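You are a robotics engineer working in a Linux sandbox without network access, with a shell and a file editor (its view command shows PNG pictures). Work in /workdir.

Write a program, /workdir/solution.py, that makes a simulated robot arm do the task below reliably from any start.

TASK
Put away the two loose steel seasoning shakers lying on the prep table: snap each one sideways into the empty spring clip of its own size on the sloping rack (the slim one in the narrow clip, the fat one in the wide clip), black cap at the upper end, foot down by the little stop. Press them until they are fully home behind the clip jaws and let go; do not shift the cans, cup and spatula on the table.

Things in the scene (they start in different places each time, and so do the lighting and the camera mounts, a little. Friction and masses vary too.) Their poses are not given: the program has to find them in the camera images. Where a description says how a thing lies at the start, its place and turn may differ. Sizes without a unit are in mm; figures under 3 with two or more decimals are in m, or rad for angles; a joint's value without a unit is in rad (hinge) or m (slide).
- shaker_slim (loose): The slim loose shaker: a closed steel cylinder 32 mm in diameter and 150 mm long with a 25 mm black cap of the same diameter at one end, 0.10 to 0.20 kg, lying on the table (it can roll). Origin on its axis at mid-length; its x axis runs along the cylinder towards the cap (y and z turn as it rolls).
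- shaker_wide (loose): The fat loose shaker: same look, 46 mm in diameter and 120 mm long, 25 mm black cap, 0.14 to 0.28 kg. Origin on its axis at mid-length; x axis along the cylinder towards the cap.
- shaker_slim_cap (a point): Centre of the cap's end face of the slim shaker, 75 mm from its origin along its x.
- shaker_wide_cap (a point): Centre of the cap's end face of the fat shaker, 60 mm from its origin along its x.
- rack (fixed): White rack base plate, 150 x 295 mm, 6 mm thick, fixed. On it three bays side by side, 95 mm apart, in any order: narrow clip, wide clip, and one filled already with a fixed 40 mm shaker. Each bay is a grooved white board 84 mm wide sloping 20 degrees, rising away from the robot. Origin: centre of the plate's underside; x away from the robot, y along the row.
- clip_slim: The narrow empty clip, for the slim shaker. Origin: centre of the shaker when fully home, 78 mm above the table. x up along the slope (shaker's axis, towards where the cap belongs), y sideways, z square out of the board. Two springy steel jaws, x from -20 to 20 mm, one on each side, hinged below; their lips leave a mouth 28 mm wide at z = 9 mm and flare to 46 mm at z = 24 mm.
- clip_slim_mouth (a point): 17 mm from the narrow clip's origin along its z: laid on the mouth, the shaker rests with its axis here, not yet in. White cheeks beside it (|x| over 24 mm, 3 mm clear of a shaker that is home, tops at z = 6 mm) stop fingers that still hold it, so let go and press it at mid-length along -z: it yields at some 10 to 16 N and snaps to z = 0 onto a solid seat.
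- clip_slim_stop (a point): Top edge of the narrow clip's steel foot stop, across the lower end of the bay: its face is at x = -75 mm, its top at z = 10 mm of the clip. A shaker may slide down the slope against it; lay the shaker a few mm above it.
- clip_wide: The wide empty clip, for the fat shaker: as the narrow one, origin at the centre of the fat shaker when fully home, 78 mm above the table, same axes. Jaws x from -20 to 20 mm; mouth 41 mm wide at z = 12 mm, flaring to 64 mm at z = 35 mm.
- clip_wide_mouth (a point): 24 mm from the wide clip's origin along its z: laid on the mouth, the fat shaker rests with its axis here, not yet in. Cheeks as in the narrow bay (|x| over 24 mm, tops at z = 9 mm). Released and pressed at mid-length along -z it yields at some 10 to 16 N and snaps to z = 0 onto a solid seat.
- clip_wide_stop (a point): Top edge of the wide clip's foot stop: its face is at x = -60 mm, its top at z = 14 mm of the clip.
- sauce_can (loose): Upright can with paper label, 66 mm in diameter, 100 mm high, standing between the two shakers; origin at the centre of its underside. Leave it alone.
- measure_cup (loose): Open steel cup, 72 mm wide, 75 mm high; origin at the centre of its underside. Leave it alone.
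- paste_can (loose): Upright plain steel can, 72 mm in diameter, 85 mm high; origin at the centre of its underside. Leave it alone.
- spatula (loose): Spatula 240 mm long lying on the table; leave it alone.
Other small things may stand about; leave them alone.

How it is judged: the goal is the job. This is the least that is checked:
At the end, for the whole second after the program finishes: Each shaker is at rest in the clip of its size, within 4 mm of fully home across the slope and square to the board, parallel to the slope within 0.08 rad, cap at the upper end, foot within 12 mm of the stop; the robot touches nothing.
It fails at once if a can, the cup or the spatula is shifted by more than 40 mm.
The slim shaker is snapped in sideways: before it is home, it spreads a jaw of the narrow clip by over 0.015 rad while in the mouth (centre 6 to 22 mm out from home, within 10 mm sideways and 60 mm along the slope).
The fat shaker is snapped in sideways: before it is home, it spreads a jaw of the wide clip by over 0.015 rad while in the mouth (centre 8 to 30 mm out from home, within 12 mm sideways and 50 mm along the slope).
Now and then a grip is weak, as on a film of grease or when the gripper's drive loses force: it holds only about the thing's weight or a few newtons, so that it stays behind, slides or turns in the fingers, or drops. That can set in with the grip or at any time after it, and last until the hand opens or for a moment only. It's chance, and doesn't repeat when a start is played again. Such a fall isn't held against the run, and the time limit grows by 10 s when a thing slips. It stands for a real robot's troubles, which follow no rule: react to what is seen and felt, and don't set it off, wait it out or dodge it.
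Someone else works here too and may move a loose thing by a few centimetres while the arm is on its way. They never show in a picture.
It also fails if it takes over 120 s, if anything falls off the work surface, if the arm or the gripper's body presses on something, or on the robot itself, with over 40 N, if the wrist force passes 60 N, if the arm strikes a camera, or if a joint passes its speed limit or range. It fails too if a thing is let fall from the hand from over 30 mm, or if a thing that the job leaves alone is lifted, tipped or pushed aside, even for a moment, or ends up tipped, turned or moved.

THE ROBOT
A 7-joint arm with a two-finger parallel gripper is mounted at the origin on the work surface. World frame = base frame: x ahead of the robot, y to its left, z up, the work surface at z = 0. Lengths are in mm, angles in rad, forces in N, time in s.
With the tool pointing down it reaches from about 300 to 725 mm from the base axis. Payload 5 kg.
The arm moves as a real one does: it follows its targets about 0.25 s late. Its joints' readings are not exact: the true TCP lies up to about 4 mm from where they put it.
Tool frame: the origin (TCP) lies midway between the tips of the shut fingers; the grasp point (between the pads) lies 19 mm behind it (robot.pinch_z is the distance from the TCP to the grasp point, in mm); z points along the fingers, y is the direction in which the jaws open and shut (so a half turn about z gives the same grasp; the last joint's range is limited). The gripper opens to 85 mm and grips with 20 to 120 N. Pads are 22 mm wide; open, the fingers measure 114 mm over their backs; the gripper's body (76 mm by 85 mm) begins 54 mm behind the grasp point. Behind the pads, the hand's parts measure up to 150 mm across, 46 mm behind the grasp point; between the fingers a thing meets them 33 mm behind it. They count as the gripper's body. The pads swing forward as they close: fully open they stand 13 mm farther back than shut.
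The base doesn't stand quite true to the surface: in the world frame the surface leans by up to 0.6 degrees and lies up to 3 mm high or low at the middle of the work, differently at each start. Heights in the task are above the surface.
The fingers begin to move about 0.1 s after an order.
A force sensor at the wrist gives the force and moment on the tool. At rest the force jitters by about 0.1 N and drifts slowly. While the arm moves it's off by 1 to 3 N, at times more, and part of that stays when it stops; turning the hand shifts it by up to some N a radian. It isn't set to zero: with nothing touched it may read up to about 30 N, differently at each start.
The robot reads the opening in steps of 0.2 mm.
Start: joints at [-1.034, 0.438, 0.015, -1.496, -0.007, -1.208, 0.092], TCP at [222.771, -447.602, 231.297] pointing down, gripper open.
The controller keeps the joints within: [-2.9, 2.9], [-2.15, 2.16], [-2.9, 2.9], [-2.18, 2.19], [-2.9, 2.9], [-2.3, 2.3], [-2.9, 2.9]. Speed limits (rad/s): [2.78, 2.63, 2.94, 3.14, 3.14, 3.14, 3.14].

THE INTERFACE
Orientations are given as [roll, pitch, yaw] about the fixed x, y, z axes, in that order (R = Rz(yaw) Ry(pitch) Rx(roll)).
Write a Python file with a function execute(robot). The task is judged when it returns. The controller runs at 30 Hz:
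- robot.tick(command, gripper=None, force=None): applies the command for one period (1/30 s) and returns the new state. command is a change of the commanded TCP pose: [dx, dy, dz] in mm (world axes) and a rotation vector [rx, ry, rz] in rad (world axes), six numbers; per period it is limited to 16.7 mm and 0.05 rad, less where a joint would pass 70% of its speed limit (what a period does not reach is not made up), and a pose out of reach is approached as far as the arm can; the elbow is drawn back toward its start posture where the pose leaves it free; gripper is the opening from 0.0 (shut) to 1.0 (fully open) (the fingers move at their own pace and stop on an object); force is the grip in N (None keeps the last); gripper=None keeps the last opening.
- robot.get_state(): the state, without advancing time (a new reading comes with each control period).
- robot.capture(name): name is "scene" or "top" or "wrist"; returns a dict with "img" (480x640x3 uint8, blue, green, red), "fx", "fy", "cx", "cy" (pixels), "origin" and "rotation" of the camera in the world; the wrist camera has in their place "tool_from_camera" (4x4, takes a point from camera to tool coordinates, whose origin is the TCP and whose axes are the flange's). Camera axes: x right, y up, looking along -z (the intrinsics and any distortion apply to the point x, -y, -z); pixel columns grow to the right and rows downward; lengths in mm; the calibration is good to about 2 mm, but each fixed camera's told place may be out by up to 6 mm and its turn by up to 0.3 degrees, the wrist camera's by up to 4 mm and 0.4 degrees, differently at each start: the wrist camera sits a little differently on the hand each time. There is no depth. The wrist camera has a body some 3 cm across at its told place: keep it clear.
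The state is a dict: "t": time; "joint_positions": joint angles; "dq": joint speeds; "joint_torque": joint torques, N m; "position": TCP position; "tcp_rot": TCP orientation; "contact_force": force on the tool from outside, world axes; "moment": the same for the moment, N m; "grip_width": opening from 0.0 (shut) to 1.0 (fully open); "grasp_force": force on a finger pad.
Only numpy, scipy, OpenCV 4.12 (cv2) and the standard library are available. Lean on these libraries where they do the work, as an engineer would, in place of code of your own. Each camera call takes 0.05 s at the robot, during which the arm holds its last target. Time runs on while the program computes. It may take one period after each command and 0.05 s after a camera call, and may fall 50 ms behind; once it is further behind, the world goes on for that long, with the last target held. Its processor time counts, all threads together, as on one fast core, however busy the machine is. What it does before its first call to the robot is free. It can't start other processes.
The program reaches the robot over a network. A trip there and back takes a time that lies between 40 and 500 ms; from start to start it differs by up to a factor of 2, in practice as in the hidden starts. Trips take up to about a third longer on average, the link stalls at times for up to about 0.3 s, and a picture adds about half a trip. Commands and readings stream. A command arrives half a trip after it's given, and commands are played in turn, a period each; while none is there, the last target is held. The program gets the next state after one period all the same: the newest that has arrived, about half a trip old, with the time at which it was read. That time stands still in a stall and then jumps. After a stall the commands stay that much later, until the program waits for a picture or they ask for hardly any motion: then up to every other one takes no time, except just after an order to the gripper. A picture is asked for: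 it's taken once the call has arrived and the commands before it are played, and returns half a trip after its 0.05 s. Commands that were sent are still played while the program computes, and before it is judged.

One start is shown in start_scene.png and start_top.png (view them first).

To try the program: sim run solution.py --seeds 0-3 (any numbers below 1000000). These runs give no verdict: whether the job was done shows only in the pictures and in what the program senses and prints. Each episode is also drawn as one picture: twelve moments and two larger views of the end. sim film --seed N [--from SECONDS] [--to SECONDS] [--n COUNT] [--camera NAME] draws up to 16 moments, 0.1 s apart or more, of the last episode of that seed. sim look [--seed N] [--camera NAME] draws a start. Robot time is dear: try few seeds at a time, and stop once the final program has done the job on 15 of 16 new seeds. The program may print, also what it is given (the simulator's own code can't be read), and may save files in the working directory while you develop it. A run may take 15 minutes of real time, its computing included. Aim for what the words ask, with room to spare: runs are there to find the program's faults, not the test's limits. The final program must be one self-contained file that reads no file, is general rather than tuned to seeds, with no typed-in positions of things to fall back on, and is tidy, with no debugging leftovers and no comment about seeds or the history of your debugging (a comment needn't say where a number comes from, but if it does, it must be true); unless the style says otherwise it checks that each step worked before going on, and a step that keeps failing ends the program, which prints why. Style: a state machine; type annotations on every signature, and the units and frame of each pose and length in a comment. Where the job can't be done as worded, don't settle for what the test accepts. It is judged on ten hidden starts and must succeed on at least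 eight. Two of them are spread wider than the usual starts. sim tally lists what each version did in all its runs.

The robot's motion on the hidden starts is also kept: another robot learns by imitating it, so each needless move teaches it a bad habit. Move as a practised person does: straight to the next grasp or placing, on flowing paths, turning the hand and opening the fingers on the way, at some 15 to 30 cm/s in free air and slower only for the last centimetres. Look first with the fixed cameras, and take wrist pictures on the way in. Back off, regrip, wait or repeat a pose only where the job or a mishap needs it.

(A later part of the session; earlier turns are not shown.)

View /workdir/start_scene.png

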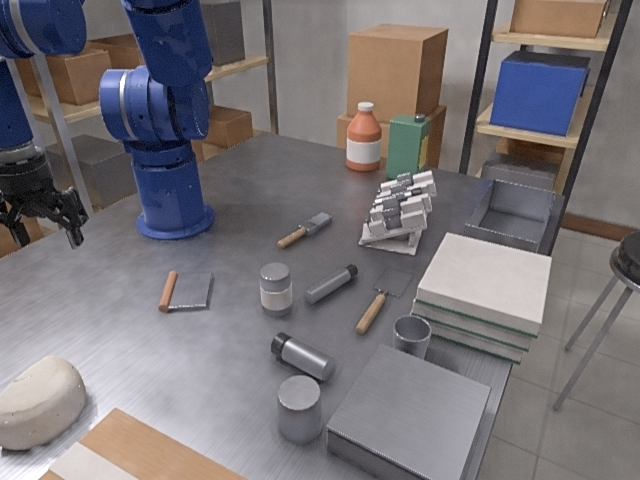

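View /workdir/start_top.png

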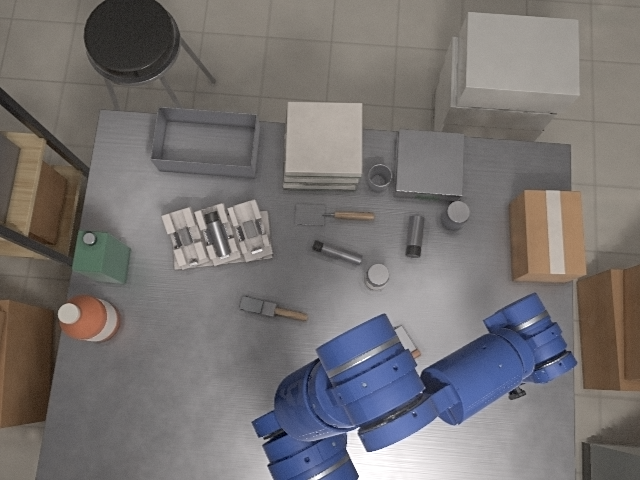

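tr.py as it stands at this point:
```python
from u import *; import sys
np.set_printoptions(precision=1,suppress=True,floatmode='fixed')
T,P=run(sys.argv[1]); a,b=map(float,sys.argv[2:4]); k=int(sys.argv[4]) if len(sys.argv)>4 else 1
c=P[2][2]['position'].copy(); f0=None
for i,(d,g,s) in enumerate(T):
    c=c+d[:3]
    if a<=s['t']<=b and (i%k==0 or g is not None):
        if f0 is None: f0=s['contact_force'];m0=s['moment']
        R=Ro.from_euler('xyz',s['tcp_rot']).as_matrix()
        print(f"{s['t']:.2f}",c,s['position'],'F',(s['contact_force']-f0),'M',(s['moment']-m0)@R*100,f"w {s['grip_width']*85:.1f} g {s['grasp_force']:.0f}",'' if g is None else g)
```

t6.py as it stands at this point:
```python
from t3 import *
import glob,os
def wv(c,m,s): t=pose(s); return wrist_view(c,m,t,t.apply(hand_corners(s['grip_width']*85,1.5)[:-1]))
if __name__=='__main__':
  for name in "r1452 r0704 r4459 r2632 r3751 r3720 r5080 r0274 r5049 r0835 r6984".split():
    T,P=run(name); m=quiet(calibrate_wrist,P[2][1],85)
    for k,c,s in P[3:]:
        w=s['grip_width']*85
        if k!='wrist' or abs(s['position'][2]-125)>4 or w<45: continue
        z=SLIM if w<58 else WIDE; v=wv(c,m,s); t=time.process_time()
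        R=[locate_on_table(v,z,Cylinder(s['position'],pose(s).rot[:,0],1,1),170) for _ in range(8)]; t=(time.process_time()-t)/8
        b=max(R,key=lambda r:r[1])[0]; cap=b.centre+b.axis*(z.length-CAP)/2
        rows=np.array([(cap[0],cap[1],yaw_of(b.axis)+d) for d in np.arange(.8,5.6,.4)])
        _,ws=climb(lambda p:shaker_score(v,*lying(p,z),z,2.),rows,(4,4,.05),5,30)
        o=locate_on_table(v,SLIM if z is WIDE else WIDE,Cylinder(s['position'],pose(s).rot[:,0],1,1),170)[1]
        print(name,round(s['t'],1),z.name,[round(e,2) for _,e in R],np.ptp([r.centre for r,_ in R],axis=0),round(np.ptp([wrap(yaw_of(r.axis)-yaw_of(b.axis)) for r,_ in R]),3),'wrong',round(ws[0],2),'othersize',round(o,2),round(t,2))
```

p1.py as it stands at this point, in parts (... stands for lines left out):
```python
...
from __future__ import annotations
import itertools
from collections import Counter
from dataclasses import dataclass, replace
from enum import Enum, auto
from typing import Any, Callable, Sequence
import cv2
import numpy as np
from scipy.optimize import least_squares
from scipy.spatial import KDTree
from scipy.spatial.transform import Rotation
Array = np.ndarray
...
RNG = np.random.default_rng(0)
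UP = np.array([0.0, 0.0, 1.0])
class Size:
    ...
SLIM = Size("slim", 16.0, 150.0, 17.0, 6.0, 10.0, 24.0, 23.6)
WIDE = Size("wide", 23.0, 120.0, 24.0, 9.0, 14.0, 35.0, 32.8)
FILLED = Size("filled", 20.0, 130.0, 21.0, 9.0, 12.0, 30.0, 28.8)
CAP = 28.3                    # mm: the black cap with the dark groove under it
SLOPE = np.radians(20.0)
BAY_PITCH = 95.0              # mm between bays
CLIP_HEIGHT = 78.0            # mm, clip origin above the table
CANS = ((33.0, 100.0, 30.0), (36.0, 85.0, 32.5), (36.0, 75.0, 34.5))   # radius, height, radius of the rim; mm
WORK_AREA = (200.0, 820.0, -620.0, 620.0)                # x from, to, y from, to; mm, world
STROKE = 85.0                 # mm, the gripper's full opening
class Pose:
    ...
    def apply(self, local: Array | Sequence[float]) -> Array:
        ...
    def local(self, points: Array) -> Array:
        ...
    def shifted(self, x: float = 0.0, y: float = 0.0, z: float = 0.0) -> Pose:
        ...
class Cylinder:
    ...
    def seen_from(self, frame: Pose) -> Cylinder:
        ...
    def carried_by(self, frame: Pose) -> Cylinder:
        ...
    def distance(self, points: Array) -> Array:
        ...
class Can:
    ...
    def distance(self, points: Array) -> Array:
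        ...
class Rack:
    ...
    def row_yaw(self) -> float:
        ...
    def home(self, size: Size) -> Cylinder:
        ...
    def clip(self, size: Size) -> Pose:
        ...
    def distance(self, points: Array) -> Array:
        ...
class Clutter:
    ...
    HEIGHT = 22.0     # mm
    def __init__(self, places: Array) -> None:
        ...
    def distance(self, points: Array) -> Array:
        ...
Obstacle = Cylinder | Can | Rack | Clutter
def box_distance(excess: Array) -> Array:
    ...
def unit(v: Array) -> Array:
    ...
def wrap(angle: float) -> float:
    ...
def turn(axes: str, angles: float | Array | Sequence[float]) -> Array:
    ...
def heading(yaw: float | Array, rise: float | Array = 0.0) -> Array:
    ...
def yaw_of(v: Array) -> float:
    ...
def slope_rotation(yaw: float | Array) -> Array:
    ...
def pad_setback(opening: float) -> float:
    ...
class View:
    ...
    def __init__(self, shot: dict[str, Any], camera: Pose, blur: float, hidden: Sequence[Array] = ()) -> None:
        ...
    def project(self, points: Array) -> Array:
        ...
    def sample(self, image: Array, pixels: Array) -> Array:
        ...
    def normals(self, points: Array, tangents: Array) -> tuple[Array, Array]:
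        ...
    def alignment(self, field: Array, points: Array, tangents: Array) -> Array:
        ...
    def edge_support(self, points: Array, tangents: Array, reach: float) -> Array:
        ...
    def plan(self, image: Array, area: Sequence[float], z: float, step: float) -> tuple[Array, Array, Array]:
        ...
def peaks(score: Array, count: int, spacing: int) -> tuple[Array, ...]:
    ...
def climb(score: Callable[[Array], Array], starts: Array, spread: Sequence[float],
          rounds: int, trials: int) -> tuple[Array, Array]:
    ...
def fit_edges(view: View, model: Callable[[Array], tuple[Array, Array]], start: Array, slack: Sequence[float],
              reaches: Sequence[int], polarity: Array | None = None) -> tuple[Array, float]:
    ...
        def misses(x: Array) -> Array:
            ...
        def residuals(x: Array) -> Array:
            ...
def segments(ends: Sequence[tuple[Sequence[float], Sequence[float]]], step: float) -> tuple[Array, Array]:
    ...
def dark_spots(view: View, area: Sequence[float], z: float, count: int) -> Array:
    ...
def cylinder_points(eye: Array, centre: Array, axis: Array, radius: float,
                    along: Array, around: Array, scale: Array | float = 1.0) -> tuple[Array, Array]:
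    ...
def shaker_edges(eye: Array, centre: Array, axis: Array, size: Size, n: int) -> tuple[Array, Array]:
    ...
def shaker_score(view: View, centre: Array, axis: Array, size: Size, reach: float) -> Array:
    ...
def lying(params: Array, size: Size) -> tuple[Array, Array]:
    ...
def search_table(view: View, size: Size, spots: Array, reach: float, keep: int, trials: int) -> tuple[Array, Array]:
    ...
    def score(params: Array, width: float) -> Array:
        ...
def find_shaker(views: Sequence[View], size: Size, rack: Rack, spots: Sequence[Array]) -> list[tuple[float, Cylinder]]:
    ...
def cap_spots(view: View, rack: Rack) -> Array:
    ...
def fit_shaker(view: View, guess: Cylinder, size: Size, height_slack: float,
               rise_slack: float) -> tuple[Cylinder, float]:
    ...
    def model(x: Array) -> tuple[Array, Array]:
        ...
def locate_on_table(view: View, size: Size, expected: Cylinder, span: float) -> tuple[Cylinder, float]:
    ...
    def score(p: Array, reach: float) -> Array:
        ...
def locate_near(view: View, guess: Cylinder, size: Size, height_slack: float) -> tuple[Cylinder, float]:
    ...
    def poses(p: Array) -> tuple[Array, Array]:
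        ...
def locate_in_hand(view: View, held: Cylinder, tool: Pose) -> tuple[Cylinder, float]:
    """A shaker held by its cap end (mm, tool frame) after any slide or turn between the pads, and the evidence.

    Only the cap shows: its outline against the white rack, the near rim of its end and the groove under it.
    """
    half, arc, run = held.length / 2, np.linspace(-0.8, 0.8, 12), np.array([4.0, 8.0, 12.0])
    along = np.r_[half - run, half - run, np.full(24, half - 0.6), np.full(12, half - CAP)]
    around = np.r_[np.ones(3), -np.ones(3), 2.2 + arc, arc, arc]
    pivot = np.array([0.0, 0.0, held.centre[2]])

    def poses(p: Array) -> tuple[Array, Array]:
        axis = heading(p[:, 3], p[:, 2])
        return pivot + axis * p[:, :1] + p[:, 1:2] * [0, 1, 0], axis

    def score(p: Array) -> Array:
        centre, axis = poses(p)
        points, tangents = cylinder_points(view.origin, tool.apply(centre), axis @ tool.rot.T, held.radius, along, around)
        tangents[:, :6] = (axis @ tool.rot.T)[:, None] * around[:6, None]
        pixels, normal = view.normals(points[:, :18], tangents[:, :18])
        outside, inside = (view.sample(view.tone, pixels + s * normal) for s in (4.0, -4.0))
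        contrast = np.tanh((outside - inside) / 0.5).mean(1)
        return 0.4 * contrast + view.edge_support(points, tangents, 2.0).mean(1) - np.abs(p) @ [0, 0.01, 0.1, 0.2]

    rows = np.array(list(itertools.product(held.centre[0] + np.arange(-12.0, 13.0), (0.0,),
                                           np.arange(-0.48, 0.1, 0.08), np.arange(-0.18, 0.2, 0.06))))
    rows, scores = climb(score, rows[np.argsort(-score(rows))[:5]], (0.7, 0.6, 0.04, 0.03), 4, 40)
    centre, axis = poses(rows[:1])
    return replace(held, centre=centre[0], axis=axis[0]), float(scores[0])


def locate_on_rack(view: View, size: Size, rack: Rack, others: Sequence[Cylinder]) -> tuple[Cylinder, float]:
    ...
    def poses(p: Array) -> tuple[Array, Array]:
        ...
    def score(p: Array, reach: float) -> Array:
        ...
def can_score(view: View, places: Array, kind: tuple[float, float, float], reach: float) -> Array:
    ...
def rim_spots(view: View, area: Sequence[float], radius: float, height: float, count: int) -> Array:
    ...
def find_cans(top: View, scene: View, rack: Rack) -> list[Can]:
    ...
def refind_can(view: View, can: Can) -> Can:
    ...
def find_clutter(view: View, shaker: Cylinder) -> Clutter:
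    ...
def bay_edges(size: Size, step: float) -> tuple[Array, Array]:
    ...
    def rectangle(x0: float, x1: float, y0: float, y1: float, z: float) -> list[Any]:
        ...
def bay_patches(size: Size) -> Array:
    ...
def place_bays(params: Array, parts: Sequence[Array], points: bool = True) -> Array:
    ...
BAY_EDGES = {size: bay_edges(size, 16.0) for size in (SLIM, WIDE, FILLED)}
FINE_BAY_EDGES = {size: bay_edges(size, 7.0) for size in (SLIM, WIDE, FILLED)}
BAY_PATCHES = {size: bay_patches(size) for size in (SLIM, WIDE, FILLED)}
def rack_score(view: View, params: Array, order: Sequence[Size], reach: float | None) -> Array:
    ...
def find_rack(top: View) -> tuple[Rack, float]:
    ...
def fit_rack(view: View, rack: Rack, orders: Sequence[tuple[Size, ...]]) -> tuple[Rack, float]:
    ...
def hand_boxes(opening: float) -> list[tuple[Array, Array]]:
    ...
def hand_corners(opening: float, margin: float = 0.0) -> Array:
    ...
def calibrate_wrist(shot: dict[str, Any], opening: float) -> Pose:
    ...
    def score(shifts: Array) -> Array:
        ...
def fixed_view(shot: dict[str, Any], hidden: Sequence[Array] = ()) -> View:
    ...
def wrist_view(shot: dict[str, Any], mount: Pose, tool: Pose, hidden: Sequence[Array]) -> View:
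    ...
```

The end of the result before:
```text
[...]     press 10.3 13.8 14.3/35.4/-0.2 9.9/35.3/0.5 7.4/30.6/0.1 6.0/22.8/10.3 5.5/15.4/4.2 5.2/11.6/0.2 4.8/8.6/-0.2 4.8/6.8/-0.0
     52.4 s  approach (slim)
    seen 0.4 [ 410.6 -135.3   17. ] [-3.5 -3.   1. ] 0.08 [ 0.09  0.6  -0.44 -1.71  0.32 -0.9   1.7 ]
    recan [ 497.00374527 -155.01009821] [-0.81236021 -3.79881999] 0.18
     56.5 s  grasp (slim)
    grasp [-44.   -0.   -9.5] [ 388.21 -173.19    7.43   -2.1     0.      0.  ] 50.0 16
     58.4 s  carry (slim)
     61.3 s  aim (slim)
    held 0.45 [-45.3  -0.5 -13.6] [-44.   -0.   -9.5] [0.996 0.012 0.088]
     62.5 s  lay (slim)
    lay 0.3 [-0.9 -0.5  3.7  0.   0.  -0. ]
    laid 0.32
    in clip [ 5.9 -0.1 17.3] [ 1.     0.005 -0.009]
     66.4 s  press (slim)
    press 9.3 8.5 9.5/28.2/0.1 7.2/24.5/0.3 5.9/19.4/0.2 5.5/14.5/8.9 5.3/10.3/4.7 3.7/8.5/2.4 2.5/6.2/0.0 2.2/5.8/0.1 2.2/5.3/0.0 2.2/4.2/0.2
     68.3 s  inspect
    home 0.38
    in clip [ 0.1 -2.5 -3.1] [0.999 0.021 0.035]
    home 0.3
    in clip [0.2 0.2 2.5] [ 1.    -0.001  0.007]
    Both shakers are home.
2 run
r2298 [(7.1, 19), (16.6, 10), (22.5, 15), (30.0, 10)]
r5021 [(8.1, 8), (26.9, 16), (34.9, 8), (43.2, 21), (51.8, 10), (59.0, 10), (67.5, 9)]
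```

```bash
cd /workdir && cat pv2.py; cat t7.py; python3 pv2.py r5021@12.5 r5021@30.2 r5021@46.3 r5021@23.9; python3 tr.py r5021 26 31 4; sim film --seed 17 --from 13 --to 31 --n 16 --camera scene
```

View /workdir/m.png

```text
from u import *; import sys
A=[]
for a in sys.argv[1:]:
    n,t=a.split('@'); T,P=run(n); k,c,s=min(P,key=lambda p:abs(p[2]['t']-float(t)))
    im=c['img'].copy(); cv2.putText(im,f"{n} {s['t']:.1f}",(5,20),0,.7,(0,255,255),2); A.append(im)
while len(A)%3: A.append(A[0]*0)
cv2.imwrite('m.png',np.vstack([np.hstack(A[i:i+3]) for i in range(0,len(A),3)]))
from t6 import *
for name in 'r6984 r5380 r0704 r8592 r0835 r4459 r3141 r1452 r6543 r3482'.split():
    T,P=run(name); m=quiet(calibrate_wrist,P[2][1],85); rack,_=find_rack(fixed_view(P[0][1]))
    for k,c,s in P[3:]:
        w=s['grip_width']*85
        if k!='wrist' or s['position'][1]<90 or abs(s['tcp_rot'][1])<.2: continue
        if 25<w<48:
            z=SLIM if w<38 else WIDE; t=pose(s); g=Cylinder(np.array([-34,0,-(.55*z.radius if name[1:] not in('1452','6543','3482') else 6)-pad_setback(2*z.radius)]),np.array([1.,0,0]),z.radius,z.length)
            t0=time.process_time(); seen,e=locate_in_hand(wrist_view(c,m,t,[]),g,t); print(name,round(s['t'],1),z.name,round(e,2),seen.centre,seen.axis,round(time.process_time()-t0,2))
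        else:
            v=wv(c,m,s); rack,_=fit_rack(v,rack,[rack.order]); print('     ',end='')
            for z in (SLIM,WIDE):
                for h in (0,z.mouth):
                    seen,e=locate_near(v,replace(rack.home(z),centre=rack.clip(z).apply([2,0,h])),z,5.); print(z.name,h,round(e,2),seen.seen_from(rack.clip(z)).centre.round(0),end=' | ')
            print()
26.11 [ 347.7 -309.8    6.8] [ 351.7 -305.0   24.5] F [0.0 0.0 0.0] M [0.0 0.0 0.0] w 64.0 g 0 
26.23 [ 347.7 -309.8    6.8] [ 350.2 -303.7   16.3] F [-0.1  0.3  0.5] M [-1.8 -0.0 -0.5] w 64.0 g 0 
26.38 [ 347.7 -309.8    6.9] [ 348.7 -302.9   11.7] F [-0.2  0.2  0.6] M [-0.2 -0.3  0.1] w 64.0 g 0 0.0
26.49 [ 347.7 -309.8   10.0] [ 347.7 -302.3   10.3] F [-0.7  0.7  0.8] M [-0.4  0.3  0.5] w 64.0 g 0 
26.64 [ 347.7 -309.8   22.0] [ 349.1 -303.2   10.2] F [-0.1  0.2  0.7] M [-0.1 -1.4 -0.3] w 64.0 g 0 
26.79 [ 347.7 -309.8   43.8] [ 349.7 -303.5   10.0] F [-0.3  0.3  0.7] M [-0.6 -0.7  0.2] w 64.0 g 0 0.0
26.89 [ 347.7 -309.8   70.1] [ 349.8 -303.4   10.1] F [-0.3  0.4  0.5] M [-0.0  0.3 -1.1] w 51.0 g 0 
27.03 [ 347.8 -309.5   96.5] [ 351.1 -302.9   10.5] F [-0.7 -0.0  1.3] M [10.6  3.3  0.7] w 46.7 g 19 
27.18 [ 349.9 -304.5  119.4] [ 346.8 -301.5   18.1] F [-0.4  0.1 -3.0] M [ 3.2 11.9 -0.9] w 45.8 g 37 
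27.32 [ 357.0 -287.4  133.5] [ 348.3 -303.3   40.3] F [-0.8  0.1 -2.6] M [ 1.0  4.8 -1.9] w 45.8 g 37 
27.46 [ 369.1 -258.1  138.5] [ 350.1 -304.1   66.4] F [ 0.1 -0.2 -1.9] M [ 0.6  5.2 -2.3] w 45.8 g 37 
27.58 [ 383.2 -223.9  140.1] [ 350.5 -303.8   89.7] F [-0.5  0.1 -1.4] M [ 3.0  5.9 -2.6] w 45.8 g 37 
27.72 [ 397.4 -189.4  141.4] [ 352.2 -300.0  112.3] F [-1.1  0.0 -1.3] M [ 3.2  5.6 -4.5] w 45.8 g 37 
27.83 [ 411.6 -155.0  142.6] [ 356.5 -289.5  126.8] F [-1.5 -0.8 -0.6] M [11.1  5.1 -8.5] w 45.8 g 37 
27.98 [ 425.9 -120.5  143.9] [ 371.7 -259.5  136.9] F [-0.2 -0.5 -1.2] M [ -2.6   7.0 -17.2] w 45.8 g 37 
28.10 [440.1 -86.0 145.2] [ 383.0 -232.2  140.3] F [-1.0 -0.8 -1.8] M [ -0.7   8.1 -23.6] w 45.8 g 37 
28.26 [454.3 -51.6 146.5] [ 399.4 -193.2  143.8] F [-1.3 -0.2 -2.4] M [ -1.1   9.2 -34.7] w 45.8 g 37 
28.38 [468.5 -17.1 147.8] [ 413.3 -161.4  146.7] F [-2.9 -0.4 -2.3] M [ -1.6  10.1 -43.7] w 45.8 g 37 
28.49 [482.8  17.4 149.1] [ 425.2 -133.7  149.1] F [-1.9 -0.8 -2.0] M [ -0.0  10.2 -52.6] w 45.8 g 37 
28.62 [497.0  51.9 150.4] [ 436.8 -101.1  151.5] F [-2.1  0.1 -1.9] M [  0.4  11.3 -62.6] w 45.8 g 37 
28.79 [511.2  86.3 151.7] [453.9 -55.6 153.0] F [-2.5 -0.9 -2.4] M [  5.5  13.8 -74.2] w 45.8 g 37 
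28.88 [525.5 120.8 153.0] [462.8 -34.1 153.8] F [-2.2  0.1 -2.3] M [  8.8  14.3 -80.9] w 45.8 g 37 
29.05 [539.4 154.6 154.3] [481.6  11.1 155.6] F [-3.2  0.6 -0.8] M [ 14.2  17.3 -90.2] w 45.8 g 37 
29.19 [550.7 182.0 155.3] [496.8  47.5 157.0] F [-2.4  1.2 -2.1] M [ 18.6  18.6 -97.0] w 45.8 g 37 
29.29 [556.7 196.4 155.8] [507.5  73.2 158.1] F [-3.6  1.9 -2.2] M [  23.2   18.8 -100.4] w 45.8 g 37 
29.29 [558.1 199.9 156.0] [507.5  73.2 158.1] F [-3.6  1.9 -2.2] M [  23.2   18.8 -100.4] w 45.8 g 37 
29.57 [558.1 200.0 156.0] [536.0 146.4 160.8] F [-3.6  1.2 -2.3] M [  36.3   27.9 -107.2] w 45.8 g 37 
29.72 [558.1 200.0 156.0] [543.2 171.8 160.8] F [-3.4  2.6 -2.1] M [  45.0   26.4 -108.7] w 45.8 g 37 
29.85 [558.1 200.0 156.0] [548.6 184.7 161.7] F [-3.7  1.2 -2.1] M [  42.3   22.1 -108.5] w 45.8 g 37 
29.98 [558.1 200.0 156.0] [553.9 195.5 162.7] F [-4.0  2.1 -2.2] M [  43.9   26.4 -107.9] w 45.8 g 37 
30.09 [558.1 200.0 156.0] [556.1 203.0 162.5] F [-3.6  2.3 -2.4] M [  48.3   23.5 -108.1] w 45.8 g 37 
30.21 [558.1 200.0 156.0] [558.2 206.0 162.0] F [-3.5  2.1 -2.1] M [  46.5   25.9 -107.7] w 45.8 g 37 
31.00 [558.1 200.0 157.5] [560.5 206.1 159.0] F [-3.5  1.9 -2.2] M [  46.6   22.1 -106.8] w 45.8 g 37 
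picture: /workdir/pics/part_1_17.png
```

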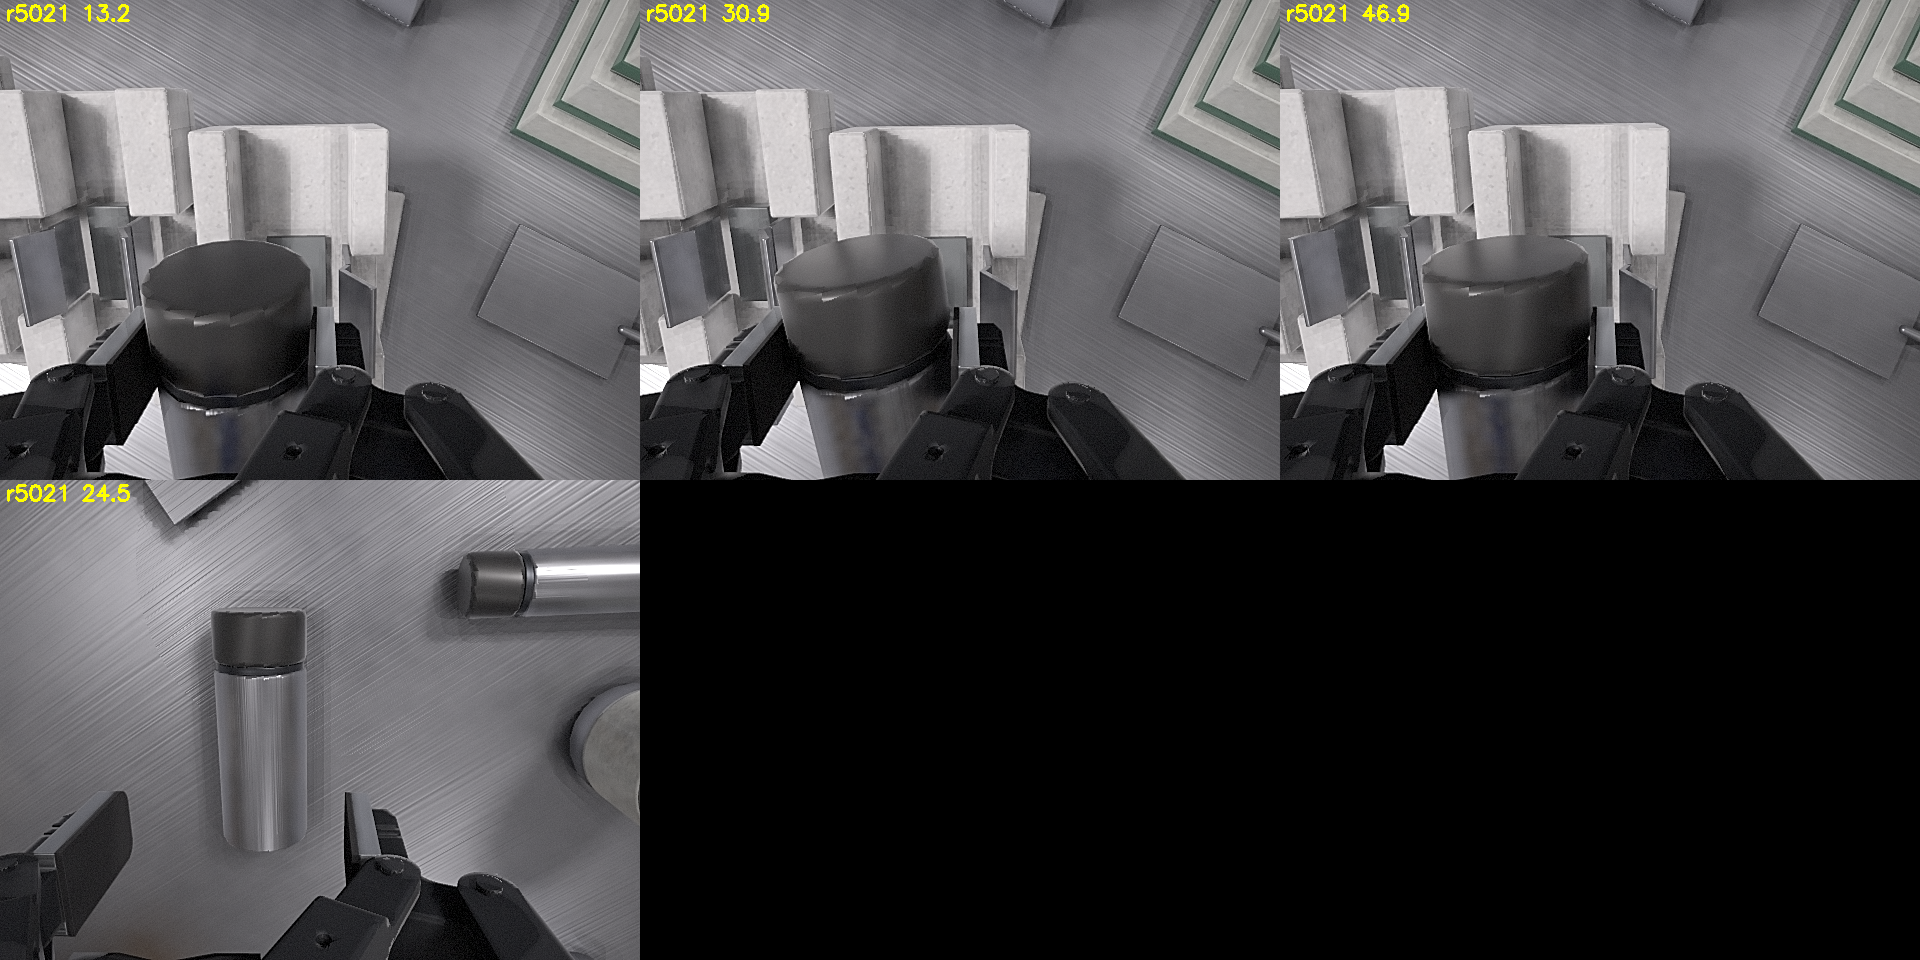

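```bash
cd /workdir && cat > t8.py <<'E'
from t6 import *
T,P=run('r5021'); m=quiet(calibrate_wrist,P[2][1],85)
for tt in (7.9,26.85,27.5,43.1):
    s=min(T,key=lambda x:abs(x[2]['t']-tt))[2]; print(tt,coordinates(pose(s)).round(3),s['joint_positions'].round(2))
import inspect
src=inspect.getsource(p1.locate_in_hand).replace("    rows = np.array(list(","    return score, poses\n    rows = np.array(list(")
ns=dict(vars(p1)); exec(src,ns)
for k,c,s in P[3:]:
    w=s['grip_width']*85
    if k=='wrist' and 40<w<48:
        z=WIDE;t=pose(s); g=Cylinder(np.array([-32,0,-15.1]),np.array([1.,0,0]),z.radius,z.length)
        score,poses=ns['locate_in_hand'](wrist_view(c,m,t,[]),g,t)
        rows=np.array([(-32,0,p,y) for p in (-.4,-.2,0) for y in (-.3,-.2,-.1,0,.1)])
        r,sc=climb(score,rows,(3,1.5,.04,.04),8,200); print(s['t']); print(np.c_[r,sc][:8].round(2))
E
OMP_NUM_THREADS=1 python3 t8.py
```

```text
7.9 [ 346.79 -301.91    8.79   -3.6    -0.     -0.  ] [-0.44  0.8  -0.28 -1.74  0.33 -0.65  2.7 ]
26.85 [ 349.7  -303.43    9.99    2.44   -0.     -0.  ] [-0.9   0.63  0.37 -2.01 -0.4  -0.58 -2.7 ]
27.5 [ 350.13 -304.14   72.66    2.41    0.      0.  ] [-0.93  0.5   0.41 -1.97 -0.29 -0.73 -2.76]
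43.1 [ 349.66 -304.63    9.34    2.38    0.     -0.  ] [-0.82  0.64  0.26 -1.96 -0.29 -0.57 -2.74]
13.2167
[[-36.53   0.89  -0.36   0.04   0.5 ]
 [-36.5    0.87  -0.36   0.05   0.5 ]
 [-36.54   0.89  -0.36   0.04   0.5 ]
 [-36.5    0.9   -0.37   0.04   0.5 ]
 [-36.49   0.92  -0.36   0.04   0.5 ]
 [-36.56   0.96  -0.33   0.03   0.45]
 [-34.32   0.16  -0.08  -0.05   0.39]
 [-34.27   0.17  -0.07  -0.05   0.39]]
30.8583
[[-34.25   1.59  -0.45   0.04   0.28]
 [-34.22   1.6   -0.45   0.04   0.28]
 [-30.35   2.09   0.04  -0.11   0.26]
 [-30.35   2.04   0.04  -0.11   0.26]
 [-31.21   0.5   -0.    -0.18   0.25]
 [-30.22  -2.23   0.03  -0.05   0.23]
 [-33.12   0.31  -0.19  -0.17   0.22]
 [-33.09   0.36  -0.2   -0.17   0.22]]
46.8833
[[-30.62   1.13   0.01  -0.1    0.33]
 [-30.46   1.19   0.01  -0.09   0.33]
 [-30.32   0.75   0.03  -0.07   0.33]
 [-30.57   1.25   0.01  -0.1    0.33]
 [-30.11  -1.12   0.04   0.     0.31]
 [-35.     0.31  -0.42   0.15   0.28]
 [-34.69   1.3   -0.42   0.05   0.27]
 [-32.92  -0.02  -0.17  -0.02   0.25]]
```

```bash
cd /workdir && cat >> t8.py <<'E'
        if 'A' not in dir(): A=[]
        v=wrist_view(c,m,t,[]); im=cv2.resize(c['img'][200:480,90:370],None,fx=2.3,fy=2.3)
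        up=r[r[:,2]>-.15][0]; pv=r[r[:,2]<-.25][0]
        for row,col in((up,(0,255,0)),(pv,(0,0,255))):
            ce,ax=poses(row[None]); half=60; arc=np.linspace(-.8,.8,12); run_=np.array([4.,8,12])
            al=np.r_[half - run_, half - run_, np.full(24, half - 0.6), np.full(12, half - CAP),np.linspace(-10,25,8)]; ar=np.r_[np.ones(3), -np.ones(3), 2.2 + arc, arc, arc,np.ones(8)]
            for sg in (1,-1):
              for q in v.project(cylinder_points(v.origin,t.apply(ce),ax@t.rot.T,23,al,ar*sg)[0][0]): cv2.circle(im,tuple(((q-[90,200])*2.3).astype(int)),2,col,-1)
        A.append(im)
cv2.imwrite('m.png',np.hstack(A))
E
OMP_NUM_THREADS=1 python3 t8.py >/dev/null
```

View /workdir/m.png

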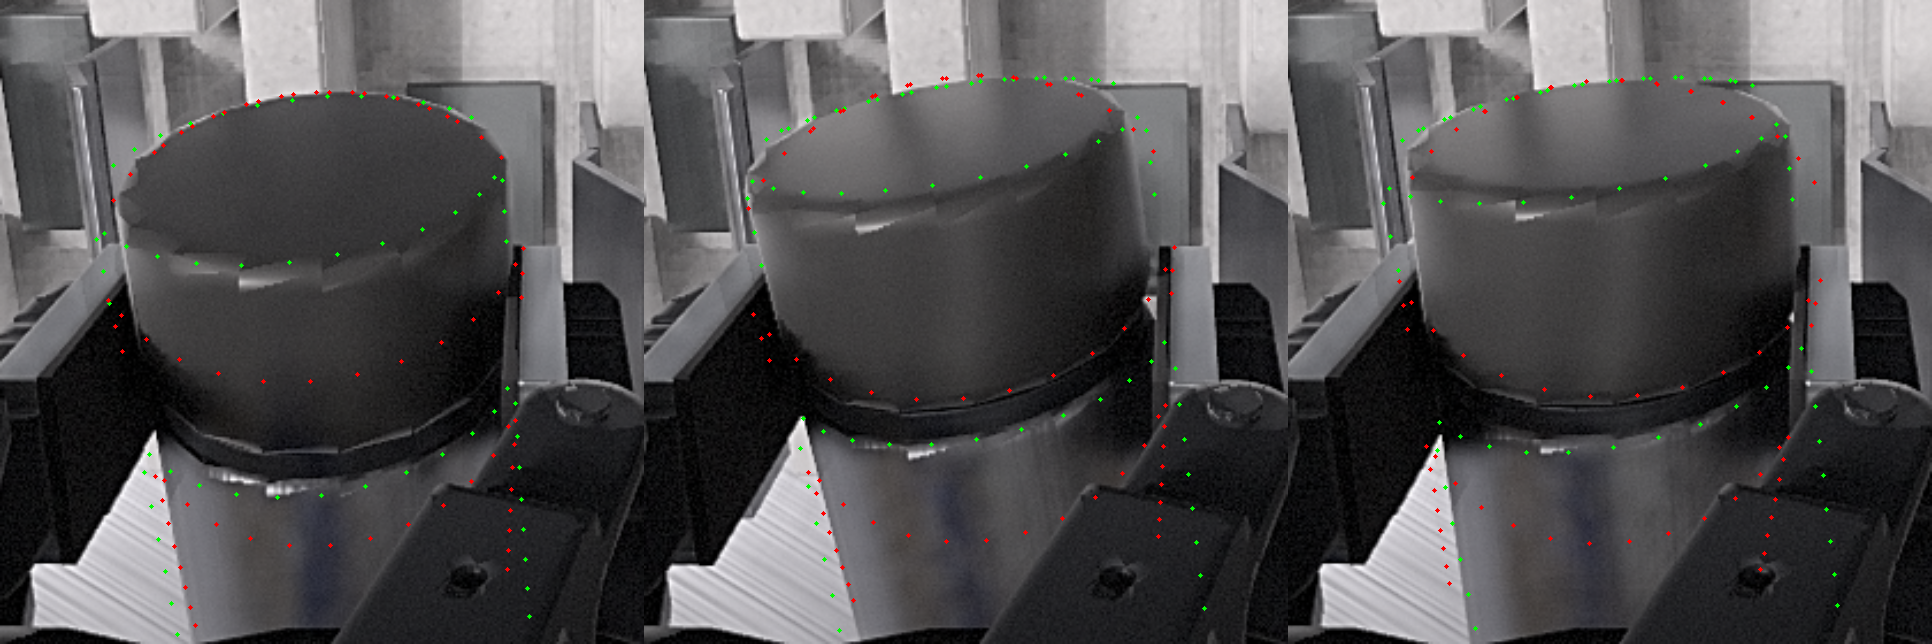

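```bash
cd /workdir && cat > t9.py <<'E'
from t6 import *
import pickle
if not os.path.exists('held.pkl'):
    D=[]
    for fn in sorted(glob.glob('d/r*.pkl'),key=os.path.getmtime)[-19:]:
        name=fn[2:7]; T,P=run(name); m=quiet(calibrate_wrist,P[2][1],85)
        for k,c,s in P[3:]:
            w=s['grip_width']*85
            if k=='wrist' and s['position'][1]>90 and abs(s['tcp_rot'][1])>.2 and 25<w<48: D.append((name,c,s,m))
    pickle.dump(D,open('held.pkl','wb'))
D=pickle.load(open('held.pkl','rb'))
def model(view,held,tool):
    half, arc, run = held.length / 2, np.linspace(-0.8, 0.8, 12), np.array([4.0, 8.0, 12.0])
    along = np.r_[half - run, half - run, np.full(24, half), np.full(12, half - CAP)]
    around = np.r_[np.ones(3), -np.ones(3), 2.2 + arc, arc, arc]
    scale = np.r_[np.full(6,.99), np.full(24, 1-CH/held.radius), np.ones(12)]
    def poses(p):
        axis = heading(p[:, 3], p[:, 2])
        return axis * p[:, :1] + np.c_[0*p[:,0],p[:,1],held.centre[2]+p[:,4]], axis
    def pts(p):
        centre, axis = poses(p)
        points, tangents = cylinder_points(view.origin, tool.apply(centre), axis @ tool.rot.T, held.radius, along, around, scale)
        tangents[:, :6] = (axis @ tool.rot.T)[:, None] * around[:6, None]
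        return points,tangents
    def score(p):
        points,tangents=pts(p)
        pixels, normal = view.normals(points[:, :18], tangents[:, :18])
        outside, inside = (view.sample(view.tone, pixels + s * normal) for s in (4.0, -4.0))
        contrast = np.tanh((outside - inside) / 0.5).mean(1)
        return CW * contrast + view.edge_support(points, tangents, 2.0).mean(1) - np.abs(p) @ [0, 0.01, 0.1, 0.1,0.005]
    return score,pts
import sys
CH,CW=map(float,sys.argv[1:3]); A=[]
for name,c,s,m in D:
    w=s['grip_width']*85; z=SLIM if w<38 else WIDE; t=pose(s); g=Cylinder(np.array([-34,0,-.55*z.radius-pad_setback(2*z.radius)]),np.array([1.,0,0]),z.radius,z.length)
    v=wrist_view(c,m,t,[]); score,pts=model(v,g,t)
    rows=np.array(list(itertools.product(np.arange(-50.,-20),(0,),np.arange(-.8,.1,.08),(-.12,0,.12),(-2,1,4))))
    sc=score(rows); out=[]
    for sel in (rows[:,2]>-.15,rows[:,2]<-.28):
        r,q=climb(score,rows[sel][np.argsort(-sc[sel])[:6]],(1,.8,.04,.04,1.5),7,80); out.append((r[0],q[0]))
    print(name,round(s['t']),z.name,*[f"{r.round(2)} {q:.2f} |" for r,q in out], round(out[0][1]-out[1][1],2))
    im=c['img'].copy()
    for q in v.project(pts(max(out,key=lambda o:o[1])[0][None])[0][0]): cv2.circle(im,tuple(q.round().astype(int)),1,(0,255,0),-1)
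    im=im[190:460,110:350].copy(); cv2.putText(im,f"{name} {s['t']:.0f}",(2,14),0,.5,(0,255,255),1); A.append(im)
while len(A)%8: A.append(A[0]*0)
cv2.imwrite('m.png',np.vstack([np.hstack(A[i:i+8]) for i in range(0,len(A),8)]))
E
OMP_NUM_THREADS=1 python3 t9.py 1.5 0.3
```

View /workdir/m.png

```text
r0622 10 wide [-40.15   0.13  -0.15   0.08   0.4 ] 0.23 | [-39.15   0.63  -0.27   0.06   0.45] 0.23 | -0.01
r0622 27 wide [-45.17   1.88  -0.01  -0.04   0.07] 0.20 | [-40.22   0.15  -0.53   0.08  -1.84] 0.17 | 0.03
r0622 41 slim [-40.82  -0.02   0.09  -0.    -0.04] 0.14 | [-54.43   0.14  -0.4    0.06  -1.1 ] 0.17 | -0.03
r0622 55 slim [-48.16   0.     0.15   0.01   0.46] 0.13 | [-48.99  -0.01  -0.51   0.13   0.05] 0.15 | -0.03
r0622 70 slim [-48.     0.02   0.06   0.02   1.24] 0.12 | [-50.4    0.04  -0.49   0.13   0.03] 0.15 | -0.03
r0622 85 slim [-47.3    0.21   0.08   0.     1.24] 0.13 | [-50.33   0.01  -0.51   0.12   0.88] 0.14 | -0.01
r0622 100 slim [-47.17   0.32   0.11   0.     0.1 ] 0.14 | [-51.1    0.    -0.47   0.13   0.09] 0.14 | -0.0
r3482 14 wide [-33.22   0.52  -0.05   0.07   0.42] 0.43 | [-33.83   0.55  -0.2    0.12   0.16] 0.36 | 0.07
r3482 31 wide [-34.05  -0.53   0.04  -0.     5.16] 0.39 | [-34.37   1.82  -0.21   0.07  -0.17] 0.30 | 0.1
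r1452 10 slim [-35.19   0.06   0.02  -0.03   5.51] 0.54 | [-35.42  -0.69  -0.13   0.01   6.28] 0.40 | 0.14
r1452 27 slim [-35.1   -0.     0.02  -0.03   6.06] 0.54 | [-35.78  -0.14  -0.13  -0.01   8.16] 0.40 | 0.14
r1452 43 slim [-34.94   0.03   0.01   0.01   7.69] 0.53 | [-34.16   0.02  -0.11   0.09   3.87] 0.34 | 0.19
r6543 10 wide [-33.09  -0.74   0.04  -0.02   4.74] 0.40 | [-35.1    0.73  -0.4    0.08   3.19] 0.25 | 0.15
r6543 27 wide [-34.29  -0.46   0.04  -0.01   5.45] 0.39 | [-35.42   1.64  -0.34   0.05   1.3 ] 0.26 | 0.13
r6543 44 wide [-34.35  -0.14   0.04  -0.02   4.68] 0.39 | [-36.17   1.34  -0.37   0.05   2.33] 0.28 | 0.11
r3141 14 wide [-36.     0.19  -0.04   0.18   1.71] 0.46 | [-34.97   0.11  -0.15   0.13  -2.7 ] 0.32 | 0.14
r3141 28 slim [-35.07   0.04   0.03   0.01   1.79] 0.51 | [-40.84   0.29  -0.31   0.16   0.02] 0.22 | 0.29
r5380 10 slim [-38.77  -0.51   0.01  -0.03   0.53] 0.58 | [-39.6   -0.92  -0.12  -0.01   4.46] 0.40 | 0.17
r5380 24 wide [-35.67  -0.12   0.02   0.01   0.09] 0.48 | [-37.2    0.32  -0.19   0.09  -2.  ] 0.30 | 0.18
r8592 10 wide [-35.26  -1.07   0.02   0.     3.49] 0.49 | [-38.91   0.09  -0.27   0.15   7.01] 0.28 | 0.21
r8592 25 slim [-34.59  -0.77  -0.02  -0.16   4.13] 0.52 | [-33.69   0.57  -0.21  -0.06  -0.02] 0.24 | 0.28
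r8592 42 slim [-34.25  -0.7   -0.02  -0.16   4.12] 0.53 | [-33.37   0.43  -0.23  -0.05  -0.  ] 0.23 | 0.3
r0704 12 wide [-34.15  -0.5    0.01   0.01   5.27] 0.51 | [-34.62   0.35  -0.17   0.12   0.29] 0.30 | 0.21
r0704 31 wide [-40.73  -0.71  -0.17   0.08  -0.01] 0.19 | [-34.06   0.68  -0.94   0.15   0.42] 0.35 | -0.16
r0704 46 slim [-36.48  -0.31   0.02   0.08   3.89] 0.51 | [-34.65   1.28  -0.38   0.16   1.44] 0.24 | 0.27
r6984 20 slim [-38.01  -0.17   0.03   0.01   8.92] 0.48 | [-36.29  -0.    -0.19   0.14   0.68] 0.26 | 0.22
r6984 34 wide [-37.1    0.38  -0.13   0.05   2.51] 0.41 | [-37.23   0.72  -0.25   0.08   0.56] 0.36 | 0.05
r6984 49 wide [-34.76  -0.74   0.02  -0.02   7.29] 0.42 | [-34.98  -0.21  -0.28   0.12  -1.38] 0.25 | 0.17
r0835 11 wide [-38.48  -0.5    0.    -0.06  -0.74] 0.46 | [-40.96   0.09  -0.35   0.12  -2.52] 0.29 | 0.17
r0835 26 slim [-37.55  -0.55  -0.08  -0.02   4.92] 0.52 | [-37.47  -0.6   -0.17  -0.     4.51] 0.50 | 0.02
r4459 11 slim [-37.25  -0.01  -0.    -0.11   5.94] 0.59 | [-37.5    0.4   -0.31  -0.09   9.6 ] 0.28 | 0.31
r4459 24 wide [-33.22  -0.36   0.02   0.01   3.85] 0.60 | [-33.73   1.19  -0.7    0.1    2.17] 0.32 | 0.29
r5049 11 wide [-31.65  -0.01   0.02  -0.03   2.4 ] 0.49 | [-31.07   0.7   -0.62   0.09  -2.  ] 0.24 | 0.24
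r5049 24 slim [-31.5   -0.11   0.02   0.01   1.65] 0.48 | [-29.84  -0.32  -0.28   0.15  -1.7 ] 0.27 | 0.21
r0274 12 wide [-33.84  -0.07  -0.    -0.02   3.56] 0.53 | [-35.93  -0.66  -0.31   0.19   0.11] 0.27 | 0.26
r0274 26 slim [-34.25   0.05   0.2   -0.06  -0.  ] 0.57 | [-31.84  -0.77  -0.17   0.08   0.01] 0.23 | 0.34
r5080 11 slim [-36.04  -0.04   0.    -0.04   0.88] 0.48 | [-33.08   0.8   -0.45   0.09   0.12] 0.22 | 0.26
r5080 25 wide [-34.32  -0.18   0.     0.04   1.83] 0.36 | [-35.59   0.18  -0.24   0.16   0.01] 0.23 | 0.13
r3720 12 slim [-33.67  -0.35   0.    -0.02   4.6 ] 0.53 | [-30.94  -0.17  -0.28   0.15  -3.14] 0.29 | 0.24
r3720 28 wide [-36.44  -0.9    0.03   0.     0.18] 0.39 | [-38.37   0.3   -0.2    0.13  -0.08] 0.27 | 0.12
r3751 11 slim [-35.48  -0.13   0.22  -0.03  -0.12] 0.56 | [-37.02   1.57  -0.31   0.08  -0.02] 0.21 | 0.36
r3751 26 wide [-33.12  -0.4   -0.08  -0.01   5.83] 0.39 | [-31.67   0.48  -0.39   0.08  -2.33] 0.26 | 0.13
r2632 12 wide [-36.11  -1.3    0.01   0.     2.15] 0.40 | [-36.32   0.4   -0.38   0.08  -4.51] 0.28 | 0.12
r2632 27 slim [-34.58  -0.03   0.01  -0.02   0.01] 0.54 | [-35.2   -0.37  -0.22  -0.     4.98] 0.26 | 0.28
r2298 12 slim [-35.81   0.01   0.01  -0.04  -0.81] 0.55 | [-36.74  -0.02  -0.24  -0.03   4.85] 0.27 | 0.28
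r2298 25 wide [-34.05  -0.72   0.03  -0.02   3.18] 0.40 | [-34.66   0.82  -0.66   0.05  -0.22] 0.22 | 0.18
r5021 13 wide [-35.39   0.03  -0.07  -0.01   4.4 ] 0.35 | [-35.35   1.08  -0.43   0.06  -1.42] 0.38 | -0.03
r5021 31 wide [-32.89  -0.13  -0.01  -0.12   6.33] 0.36 | [-34.21   1.24  -0.48   0.08  -0.96] 0.22 | 0.14
r5021 47 wide [-32.76   0.14   0.    -0.03   6.82] 0.38 | [-34.4    0.15  -0.5    0.14   0.42] 0.25 | 0.13
r5021 63 slim [-46.42  -0.51   0.04   0.01   2.85] 0.49 | [-52.48   0.43  -0.53   0.13  -1.59] 0.25 | 0.24
```

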